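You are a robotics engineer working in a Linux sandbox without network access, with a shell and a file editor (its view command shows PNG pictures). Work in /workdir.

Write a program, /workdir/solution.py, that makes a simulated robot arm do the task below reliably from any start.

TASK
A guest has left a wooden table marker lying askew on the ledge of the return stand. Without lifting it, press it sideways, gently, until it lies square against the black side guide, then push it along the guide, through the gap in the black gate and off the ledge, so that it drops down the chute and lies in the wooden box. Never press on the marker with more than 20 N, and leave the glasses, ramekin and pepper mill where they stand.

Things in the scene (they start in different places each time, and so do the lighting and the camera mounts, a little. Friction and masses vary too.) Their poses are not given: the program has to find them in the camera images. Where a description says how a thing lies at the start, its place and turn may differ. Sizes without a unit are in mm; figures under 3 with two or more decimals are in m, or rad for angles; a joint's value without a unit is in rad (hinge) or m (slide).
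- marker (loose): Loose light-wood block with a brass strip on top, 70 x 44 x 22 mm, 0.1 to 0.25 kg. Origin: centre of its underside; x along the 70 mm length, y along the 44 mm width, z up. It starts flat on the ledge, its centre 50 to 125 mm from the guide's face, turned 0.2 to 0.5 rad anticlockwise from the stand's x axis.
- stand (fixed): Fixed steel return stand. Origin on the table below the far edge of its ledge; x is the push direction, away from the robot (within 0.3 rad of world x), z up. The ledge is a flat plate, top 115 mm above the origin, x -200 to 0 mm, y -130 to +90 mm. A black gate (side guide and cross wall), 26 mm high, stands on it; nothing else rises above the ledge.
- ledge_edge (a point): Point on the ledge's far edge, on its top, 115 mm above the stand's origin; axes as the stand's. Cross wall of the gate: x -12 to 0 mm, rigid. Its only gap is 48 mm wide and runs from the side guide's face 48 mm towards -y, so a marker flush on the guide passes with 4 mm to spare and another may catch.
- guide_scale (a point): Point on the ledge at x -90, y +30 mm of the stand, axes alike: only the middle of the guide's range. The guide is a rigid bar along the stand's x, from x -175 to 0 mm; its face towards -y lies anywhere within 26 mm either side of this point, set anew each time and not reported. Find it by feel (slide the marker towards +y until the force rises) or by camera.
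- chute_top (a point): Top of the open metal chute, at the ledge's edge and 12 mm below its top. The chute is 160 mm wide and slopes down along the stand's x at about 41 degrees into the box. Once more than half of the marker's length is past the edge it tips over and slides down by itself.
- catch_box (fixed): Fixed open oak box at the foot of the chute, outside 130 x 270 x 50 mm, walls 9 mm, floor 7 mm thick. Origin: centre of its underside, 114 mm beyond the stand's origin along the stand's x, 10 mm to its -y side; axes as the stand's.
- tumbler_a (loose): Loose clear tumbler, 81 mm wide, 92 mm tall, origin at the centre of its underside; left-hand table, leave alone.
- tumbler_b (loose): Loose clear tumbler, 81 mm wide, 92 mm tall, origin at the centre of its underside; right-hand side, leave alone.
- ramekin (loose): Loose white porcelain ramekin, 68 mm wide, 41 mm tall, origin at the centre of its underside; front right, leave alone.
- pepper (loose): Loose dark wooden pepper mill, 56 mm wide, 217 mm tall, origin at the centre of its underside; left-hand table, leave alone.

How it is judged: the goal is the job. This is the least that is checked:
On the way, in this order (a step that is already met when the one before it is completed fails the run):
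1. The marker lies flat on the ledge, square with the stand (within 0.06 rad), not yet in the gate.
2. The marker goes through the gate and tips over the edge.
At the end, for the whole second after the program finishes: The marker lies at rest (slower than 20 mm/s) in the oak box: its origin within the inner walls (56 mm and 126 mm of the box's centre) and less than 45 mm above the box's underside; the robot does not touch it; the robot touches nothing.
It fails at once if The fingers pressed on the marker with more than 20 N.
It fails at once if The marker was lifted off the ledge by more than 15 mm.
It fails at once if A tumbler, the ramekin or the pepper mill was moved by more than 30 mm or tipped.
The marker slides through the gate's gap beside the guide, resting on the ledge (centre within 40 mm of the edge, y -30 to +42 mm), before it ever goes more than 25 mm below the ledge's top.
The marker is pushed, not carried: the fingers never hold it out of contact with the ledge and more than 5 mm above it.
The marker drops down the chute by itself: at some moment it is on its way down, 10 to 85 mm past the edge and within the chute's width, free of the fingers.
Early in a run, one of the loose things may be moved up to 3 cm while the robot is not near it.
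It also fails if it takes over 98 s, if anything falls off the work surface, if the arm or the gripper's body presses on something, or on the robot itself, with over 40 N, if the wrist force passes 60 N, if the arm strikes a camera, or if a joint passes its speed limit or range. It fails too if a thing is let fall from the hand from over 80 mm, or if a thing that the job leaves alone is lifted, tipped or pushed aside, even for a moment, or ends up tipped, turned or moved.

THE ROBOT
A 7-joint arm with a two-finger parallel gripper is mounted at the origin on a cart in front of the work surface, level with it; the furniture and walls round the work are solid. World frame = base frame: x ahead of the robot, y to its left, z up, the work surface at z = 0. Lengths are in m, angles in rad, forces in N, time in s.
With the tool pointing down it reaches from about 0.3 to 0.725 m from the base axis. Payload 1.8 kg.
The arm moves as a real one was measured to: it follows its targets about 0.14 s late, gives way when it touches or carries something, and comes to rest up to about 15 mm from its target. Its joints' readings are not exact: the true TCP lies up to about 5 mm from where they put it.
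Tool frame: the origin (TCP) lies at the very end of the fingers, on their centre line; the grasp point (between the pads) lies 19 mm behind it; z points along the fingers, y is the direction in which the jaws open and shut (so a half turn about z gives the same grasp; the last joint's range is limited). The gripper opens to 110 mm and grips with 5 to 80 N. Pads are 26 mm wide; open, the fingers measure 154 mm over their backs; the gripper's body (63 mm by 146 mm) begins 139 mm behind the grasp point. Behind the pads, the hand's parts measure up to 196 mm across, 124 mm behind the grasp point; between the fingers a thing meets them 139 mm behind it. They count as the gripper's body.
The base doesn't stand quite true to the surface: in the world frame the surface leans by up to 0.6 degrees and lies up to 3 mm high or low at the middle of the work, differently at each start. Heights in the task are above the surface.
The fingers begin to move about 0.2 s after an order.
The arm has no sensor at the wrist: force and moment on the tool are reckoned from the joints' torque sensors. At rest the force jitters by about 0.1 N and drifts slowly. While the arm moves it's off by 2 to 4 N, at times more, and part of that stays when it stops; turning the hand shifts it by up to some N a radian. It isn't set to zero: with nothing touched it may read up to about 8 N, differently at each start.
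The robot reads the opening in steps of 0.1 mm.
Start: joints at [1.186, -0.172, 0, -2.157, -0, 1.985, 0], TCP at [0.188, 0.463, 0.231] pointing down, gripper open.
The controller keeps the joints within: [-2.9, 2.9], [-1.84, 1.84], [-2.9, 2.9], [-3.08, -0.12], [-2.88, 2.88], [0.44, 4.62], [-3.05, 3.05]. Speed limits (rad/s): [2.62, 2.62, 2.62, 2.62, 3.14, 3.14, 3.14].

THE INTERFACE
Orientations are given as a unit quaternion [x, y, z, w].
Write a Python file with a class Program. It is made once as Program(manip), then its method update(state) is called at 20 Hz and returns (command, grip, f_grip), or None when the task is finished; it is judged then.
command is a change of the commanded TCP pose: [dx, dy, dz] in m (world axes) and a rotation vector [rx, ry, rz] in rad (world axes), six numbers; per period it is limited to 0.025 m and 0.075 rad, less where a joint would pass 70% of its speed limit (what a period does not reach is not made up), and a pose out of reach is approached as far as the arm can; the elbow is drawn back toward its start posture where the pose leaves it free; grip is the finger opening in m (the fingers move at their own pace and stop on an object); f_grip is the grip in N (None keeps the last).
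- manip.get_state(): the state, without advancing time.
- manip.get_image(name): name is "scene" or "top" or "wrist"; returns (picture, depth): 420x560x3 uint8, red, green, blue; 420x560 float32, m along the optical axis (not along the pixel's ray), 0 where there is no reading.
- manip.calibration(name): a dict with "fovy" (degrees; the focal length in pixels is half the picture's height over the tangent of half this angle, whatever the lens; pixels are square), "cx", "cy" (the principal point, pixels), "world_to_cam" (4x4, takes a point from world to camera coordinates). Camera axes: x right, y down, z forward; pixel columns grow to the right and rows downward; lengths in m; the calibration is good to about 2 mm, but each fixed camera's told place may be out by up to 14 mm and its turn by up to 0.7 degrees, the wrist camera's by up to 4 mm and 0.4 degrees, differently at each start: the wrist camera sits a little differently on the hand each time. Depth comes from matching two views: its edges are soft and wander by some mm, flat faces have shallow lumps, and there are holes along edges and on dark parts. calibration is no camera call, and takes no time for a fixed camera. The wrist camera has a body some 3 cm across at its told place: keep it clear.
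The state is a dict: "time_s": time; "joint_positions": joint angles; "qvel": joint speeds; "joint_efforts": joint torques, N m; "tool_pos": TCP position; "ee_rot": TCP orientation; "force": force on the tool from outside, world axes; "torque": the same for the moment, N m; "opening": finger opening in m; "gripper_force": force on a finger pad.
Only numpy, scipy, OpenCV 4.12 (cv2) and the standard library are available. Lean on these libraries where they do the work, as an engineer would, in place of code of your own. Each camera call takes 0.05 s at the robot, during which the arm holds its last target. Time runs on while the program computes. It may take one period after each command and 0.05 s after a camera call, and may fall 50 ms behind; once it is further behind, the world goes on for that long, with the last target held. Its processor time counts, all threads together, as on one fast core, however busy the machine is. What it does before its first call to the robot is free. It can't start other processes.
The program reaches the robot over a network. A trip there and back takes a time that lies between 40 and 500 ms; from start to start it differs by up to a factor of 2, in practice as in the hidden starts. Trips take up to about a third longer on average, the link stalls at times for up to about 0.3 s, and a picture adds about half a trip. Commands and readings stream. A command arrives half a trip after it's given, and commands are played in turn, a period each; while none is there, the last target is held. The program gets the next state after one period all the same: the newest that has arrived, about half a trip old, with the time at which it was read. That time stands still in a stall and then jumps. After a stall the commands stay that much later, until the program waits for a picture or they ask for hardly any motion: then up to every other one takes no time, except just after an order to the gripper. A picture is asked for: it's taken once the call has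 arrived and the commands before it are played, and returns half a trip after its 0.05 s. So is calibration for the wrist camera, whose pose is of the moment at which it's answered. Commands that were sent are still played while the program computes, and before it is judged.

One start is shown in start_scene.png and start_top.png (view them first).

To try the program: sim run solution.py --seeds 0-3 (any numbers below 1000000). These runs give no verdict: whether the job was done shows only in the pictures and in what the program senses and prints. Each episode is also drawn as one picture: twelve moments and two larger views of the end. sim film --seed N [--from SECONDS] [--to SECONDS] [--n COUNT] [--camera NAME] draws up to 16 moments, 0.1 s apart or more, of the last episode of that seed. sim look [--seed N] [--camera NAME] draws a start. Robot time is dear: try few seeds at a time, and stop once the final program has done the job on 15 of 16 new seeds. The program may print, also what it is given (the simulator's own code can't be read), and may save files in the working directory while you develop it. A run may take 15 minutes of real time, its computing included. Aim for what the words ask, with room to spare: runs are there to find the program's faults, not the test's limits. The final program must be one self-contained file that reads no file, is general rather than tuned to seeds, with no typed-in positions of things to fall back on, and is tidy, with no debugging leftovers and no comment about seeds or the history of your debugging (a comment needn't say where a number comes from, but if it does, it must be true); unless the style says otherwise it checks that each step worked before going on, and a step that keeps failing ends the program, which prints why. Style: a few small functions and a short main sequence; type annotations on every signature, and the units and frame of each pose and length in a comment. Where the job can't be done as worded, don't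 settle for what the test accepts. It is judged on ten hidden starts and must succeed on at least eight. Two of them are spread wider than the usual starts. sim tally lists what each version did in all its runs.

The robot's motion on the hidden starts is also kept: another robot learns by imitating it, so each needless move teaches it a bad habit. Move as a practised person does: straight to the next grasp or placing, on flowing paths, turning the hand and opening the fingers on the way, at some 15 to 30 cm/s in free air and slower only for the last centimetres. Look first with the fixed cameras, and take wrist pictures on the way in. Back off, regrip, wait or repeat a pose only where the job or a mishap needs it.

View /workdir/start_scene.png

View /workdir/start_top.png

```bash
cd /workdir; ls -la; sim --help; sim run --help; sim film --help; sim look --help; python -V; nproc
```

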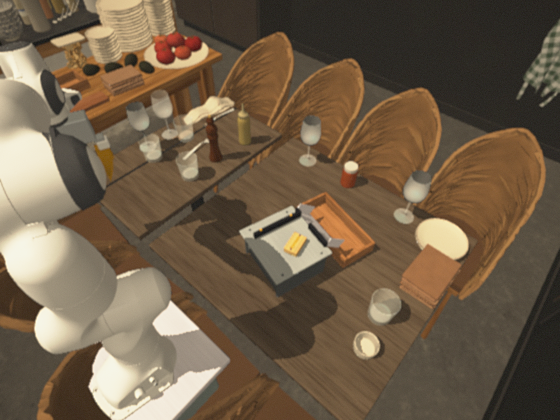

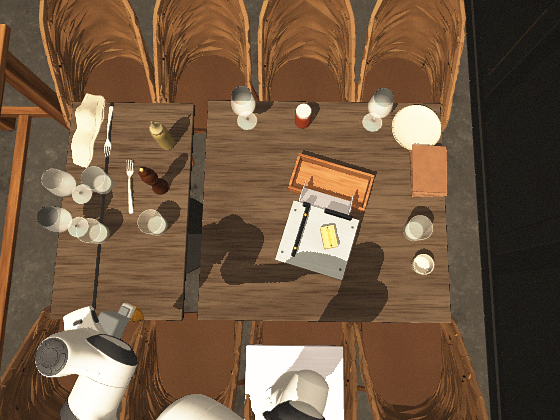

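```text
total 796
drwxr-xr-x  3 agent agent   4096 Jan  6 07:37 .
drwxr-xr-x 23 root  root    4096 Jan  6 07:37 ..
drwxr-xr-x  2 agent agent   4096 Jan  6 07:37 pics
-rw-r--r--  1 agent agent 374540 Jan  1  1970 start_scene.png
-rw-r--r--  1 agent agent 423793 Jan  1  1970 start_top.png
usage: sim [-h] {run,look,film,tally} ...

positional arguments:
  {run,look,film,tally}

options:
  -h, --help            show this help message and exit
usage: sim run [-h] [--seeds SEEDS] [--film] program

positional arguments:
  program

options:
  -h, --help     show this help message and exit
  --seeds SEEDS
  --film
usage: sim film [-h] [--seed SEED] [--from START] [--to STOP] [--n N]
                [--camera CAMERA]

options:
  -h, --help       show this help message and exit
  --seed SEED
  --from START
  --to STOP
  --n N
  --camera CAMERA
usage: sim look [-h] [--seed SEED] [--camera CAMERA]

options:
  -h, --help       show this help message and exit
  --seed SEED
  --camera CAMERA
Python 3.13.15
4
```

```bash
cd /workdir; mkdir -p data; cat > probe.py <<'E'
import numpy as np, pickle, time, os
class Program:
    def __init__(s,m):
        s.m=m
    def update(s,st):
        d={'st':st}
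        for n in ['top','scene','wrist']:
            d[n]=(s.m.get_image(n),s.m.calibration(n))
            print(n,s.m.get_state()['time_s'],d[n][1])
        print(st)
        k=len(os.listdir('/workdir/data'))
        pickle.dump(d,open(f'/workdir/data/p{time.time_ns()}.pkl','wb'))
        return None
E
sim run probe.py --seeds 0-3; ls -la data pics
```

```text
seed 0: ran (2.92 s)
  peaks (forces smoothed over 0.04 s; joint_speed as a share of its limit): {'wrist_N': 0.03, 'joint_speed': 0.0}
  printed:
    top 0.2667 {'fovy': 50.355692530088376, 'cx': 288.5878242072317, 'cy': 217.55411001092273, 'world_to_cam': array([[-0.0031128 , -0.99998757, -0.00389363,  0.05430073],
           [-0.98154086,  0.00379991, -0.19121478,  0.58100345],
           [ 0.1912272 ,  0.00322654, -0.9815405 ,  1.42097943],
           [ 0.        ,  0.        ,  0.        ,  1.        ]])}
    scene 0.775 {'fovy': 60.77380613338585, 'cx': 274.32811389457174, 'cy': 213.02459674083624, 'world_to_cam': array([[ 0.64193854, -0.76604892, -0.03292377, -0.32596472],
           [-0.60802477, -0.48241671, -0.63053945,  0.40107798],
           [ 0.46714108,  0.42478604, -0.77545859,  1.01291298],
           [ 0.        ,  0.        ,  0.        ,  1.        ]])}
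    wrist 1.4667 {'fovy': 60.20192156768566, 'cx': 282.03813742355106, 'cy': 213.38799161584407, 'world_to_cam': array([[ 9.26178180e-01, -3.77085903e-01, -4.47251214e-04,
            -5.03048622e-03],
           [-3.66401341e-01, -9.00214410e-01,  2.35295716e-01,
             4.56011979e-01],
           [-8.91293194e-02, -2.17761884e-01, -9.71923724e-01,
             5.76545785e-01],
           [ 0.00000000e+00,  0.00000000e+00,  0.00000000e+00,
             1.00000000e+00]])}
    {'time_s': 0.0, 'joint_positions': array([ 1.18599638e+00, -1.70888393e-01, -1.07034170e-03, -2.15618175e+00,
           -1.00797720e-07,  1.98517919e+00,  6.48064515e-06]), 'qvel': array([-0.00109677, -0.00012278, -0.00076279,  0.00048621,  0.00034952,
            0.00165025,  0.0002522 ]), 'joint_efforts': array([  0.49760255, -28.37784553,   0.4176636 ,  25.65718749,
             0.94623432,   2.35125875,  -0.10236964]), 'tool_pos': array([0.18824417, 0.46345671, 0.2309825 ]), 'ee_rot': array([ 8.29565271e-01,  5.58409751e-01, -9.81898913e-05, -4.35569138e-05]), 'force': array([ 1.45299762,  1.58710733, -2.58150146]), 'torque': array([ 0.19353541, -0.34596085, -0.10493554]), 'gripper_force': 0.0, 'opening': 0.110515}
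seed 1: ran (2.74 s)
  peaks (forces smoothed over 0.04 s; joint_speed as a share of its limit): {'wrist_N': 0.05, 'joint_speed': 0.0}
  printed:
    top 0.275 {'fovy': 50.355692530088376, 'cx': 288.5878242072317, 'cy': 217.55411001092273, 'world_to_cam': array([[-1.87754176e-02, -9.99821879e-01, -1.92218832e-03,
             5.75465161e-02],
           [-9.86642989e-01,  1.88390086e-02, -1.61804526e-01,
             5.37577438e-01],
           [ 1.61811918e-01, -1.14143393e-03, -9.86820957e-01,
             1.42618488e+00],
           [ 0.00000000e+00,  0.00000000e+00,  0.00000000e+00,
             1.00000000e+00]])}
    scene 0.7083 {'fovy': 60.77380613338585, 'cx': 274.32811389457174, 'cy': 213.02459674083624, 'world_to_cam': array([[ 0.65470821, -0.75581679, -0.00990694, -0.34226375],
           [-0.58853445, -0.50149184, -0.63413967,  0.4257987 ],
           [ 0.47432516,  0.42100702, -0.77315505,  0.98412867],
           [ 0.        ,  0.        ,  0.        ,  1.        ]])}
    wrist 1.325 {'fovy': 60.20192156768566, 'cx': 282.03813742355106, 'cy': 213.38799161584407, 'world_to_cam': array([[ 9.26180559e-01, -3.77080062e-01, -4.46270684e-04,
            -5.03379579e-03],
           [-3.66396065e-01, -9.00217091e-01,  2.35293675e-01,
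             4.56013645e-01],
           [-8.91262942e-02, -2.17760916e-01, -9.71924219e-01,
             5.76544445e-01],
           [ 0.00000000e+00,  0.00000000e+00,  0.00000000e+00,
             1.00000000e+00]])}
    {'time_s': 0.0, 'joint_positions': array([ 1.18600064e+00, -1.70883136e-01, -1.06948849e-03, -2.15618507e+00,
            1.14935974e-06,  1.98519287e+00, -1.81212128e-06]), 'qvel': array([-0.00077009, -0.00024563,  0.00076587,  0.00082663,  0.00061938,
            0.00088269,  0.00040772]), 'joint_efforts': array([  0.40175419, -26.95769124,   0.35213055,  26.08499166,
             0.75548453,   3.10655828,  -0.11966218]), 'tool_pos': array([0.18824255, 0.4634604 , 0.23097951]), 'ee_rot': array([ 8.29561670e-01,  5.58415100e-01, -9.63523575e-05, -4.53928633e-05]), 'force': array([-0.09671787, -2.37257931, -0.68886641]), 'torque': array([-0.10228272,  0.0312573 , -0.1158603 ]), 'gripper_force': 0.0, 'opening': 0.110515}
seed 2: ran (2.64 s)
  peaks (forces smoothed over 0.04 s; joint_speed as a share of its limit): {'wrist_N': 0.06, 'joint_speed': 0.0}
  printed:
    top 0.2583 {'fovy': 50.355692530088376, 'cx': 288.5878242072317, 'cy': 217.55411001092273, 'world_to_cam': array([[-0.03017962, -0.99939348, -0.01737414,  0.06122429],
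           [-0.98075572,  0.03296224, -0.19243626,  0.56695387],
           [ 0.19289223,  0.01123213, -0.98115566,  1.44618729],
           [ 0.        ,  0.        ,  0.        ,  1.        ]])}
    scene 0.6083 {'fovy': 60.77380613338585, 'cx': 274.32811389457174, 'cy': 213.02459674083624, 'world_to_cam': array([[ 0.6582772 , -0.75273794, -0.00753161, -0.33564221],
           [-0.58376418, -0.50413985, -0.63644513,  0.3912663 ],
           [ 0.47527941,  0.423354  , -0.77128521,  1.00704287],
           [ 0.        ,  0.        ,  0.        ,  1.        ]])}
    wrist 1.2333 {'fovy': 60.20192156768566, 'cx': 282.03813742355106, 'cy': 213.38799161584407, 'world_to_cam': array([[ 9.26177395e-01, -3.77087832e-01, -4.47756494e-04,
            -5.03459408e-03],
           [-3.66403054e-01, -9.00213563e-01,  2.35296290e-01,
             4.56014157e-01],
           [-8.91304444e-02, -2.17762045e-01, -9.71923585e-01,
             5.76544042e-01],
           [ 0.00000000e+00,  0.00000000e+00,  0.00000000e+00,
             1.00000000e+00]])}
    {'time_s': 0.0, 'joint_positions': array([ 1.18600650e+00, -1.70884834e-01, -1.07551191e-03, -2.15618230e+00,
           -3.48436919e-06,  1.98519297e+00,  1.14590821e-06]), 'qvel': array([ 7.36516590e-04,  3.43374706e-04,  4.43876996e-04, -7.51323359e-04,
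            3.45014645e-04,  9.85410018e-05,  2.41745418e-04]), 'joint_efforts': array([ 5.55531359e-02, -2.83346115e+01, -8.31595278e-04,  2.62798223e+01,
            5.51276555e-01,  2.85934757e+00, -6.64825890e-02]), 'tool_pos': array([0.18824423, 0.46346122, 0.23098167]), 'ee_rot': array([ 8.29561997e-01,  5.58414614e-01, -9.35617731e-05, -4.53332667e-05]), 'force': array([-0.11941496, -0.19740276, -2.44412238]), 'torque': array([ 0.09610119,  0.16440016, -0.01988124]), 'gripper_force': 0.0, 'opening': 0.110515}
seed 3: ran (2.58 s)
  peaks (forces smoothed over 0.04 s; joint_speed as a share of its limit): {'wrist_N': 0.05, 'joint_speed': 0.0}
  printed:
    top 0.25 {'fovy': 50.355692530088376, 'cx': 288.5878242072317, 'cy': 217.55411001092273, 'world_to_cam': array([[-1.19847553e-02, -9.99923763e-01, -2.97209749e-03,
             4.04376147e-02],
           [-9.82502060e-01,  1.23283309e-02, -1.85843251e-01,
             5.57712810e-01],
           [ 1.85865724e-01,  6.92806020e-04, -9.82574909e-01,
             1.43972071e+00],
           [ 0.00000000e+00,  0.00000000e+00,  0.00000000e+00,
             1.00000000e+00]])}
    scene 0.6167 {'fovy': 60.77380613338585, 'cx': 274.32811389457174, 'cy': 213.02459674083624, 'world_to_cam': array([[ 0.68913523, -0.72418268,  0.02553598, -0.34464466],
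           [-0.54521766, -0.54139959, -0.6400189 ,  0.39001581],
           [ 0.47731577,  0.4271369 , -0.76793471,  0.99654821],
           [ 0.        ,  0.        ,  0.        ,  1.        ]])}
    wrist 1.1833 {'fovy': 60.20192156768566, 'cx': 282.03813742355106, 'cy': 213.38799161584407, 'world_to_cam': array([[ 9.26168165e-01, -3.77110495e-01, -4.51889879e-04,
            -5.02999132e-03],
           [-3.66424188e-01, -9.00204980e-01,  2.35296213e-01,
             4.56011491e-01],
           [-8.91394650e-02, -2.17758279e-01, -9.71923602e-01,
             5.76545585e-01],
           [ 0.00000000e+00,  0.00000000e+00,  0.00000000e+00,
             1.00000000e+00]])}
    {'time_s': 0.0, 'joint_positions': array([ 1.18600232e+00, -1.70885471e-01, -1.10438281e-03, -2.15618314e+00,
            6.92427002e-06,  1.98518773e+00,  2.28572088e-06]), 'qvel': array([ 2.10336379e-04,  3.04174913e-04, -2.95556330e-04, -6.13243868e-04,
            6.93092279e-05, -5.54042770e-04,  2.42101783e-04]), 'joint_efforts': array([ 7.31328577e-01, -2.65480675e+01,  6.67546738e-01,  2.42268450e+01,
            8.32997850e-01,  2.36630713e+00, -1.36259152e-02]), 'tool_pos': array([0.18825536, 0.46345441, 0.23098113]), 'ee_rot': array([ 8.29572596e-01,  5.58398868e-01, -9.98478047e-05, -4.98049349e-05]), 'force': array([1.01044984, 0.5660817 , 1.20798204]), 'torque': array([ 0.07501536, -0.09597405, -0.02545773]), 'gripper_force': 0.0, 'opening': 0.110515}
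4 run
data:
total 19320
drwxr-xr-x 2 agent agent    4096 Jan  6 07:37 .
drwxr-xr-x 4 agent agent    4096 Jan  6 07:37 ..
-rw-r--r-- 1 agent agent 4940960 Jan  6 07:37 p1799221071595813785.pkl
-rw-r--r-- 1 agent agent 4940960 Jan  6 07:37 p1799221071722042028.pkl
-rw-r--r-- 1 agent agent 4940960 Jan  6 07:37 p1799221071835563341.pkl
-rw-r--r-- 1 agent agent 4940960 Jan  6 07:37 p1799221072089996146.pkl

pics:
total 8
drwxr-xr-x 2 agent agent 4096 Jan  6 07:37 .
drwxr-xr-x 4 agent agent 4096 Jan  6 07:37 ..
```

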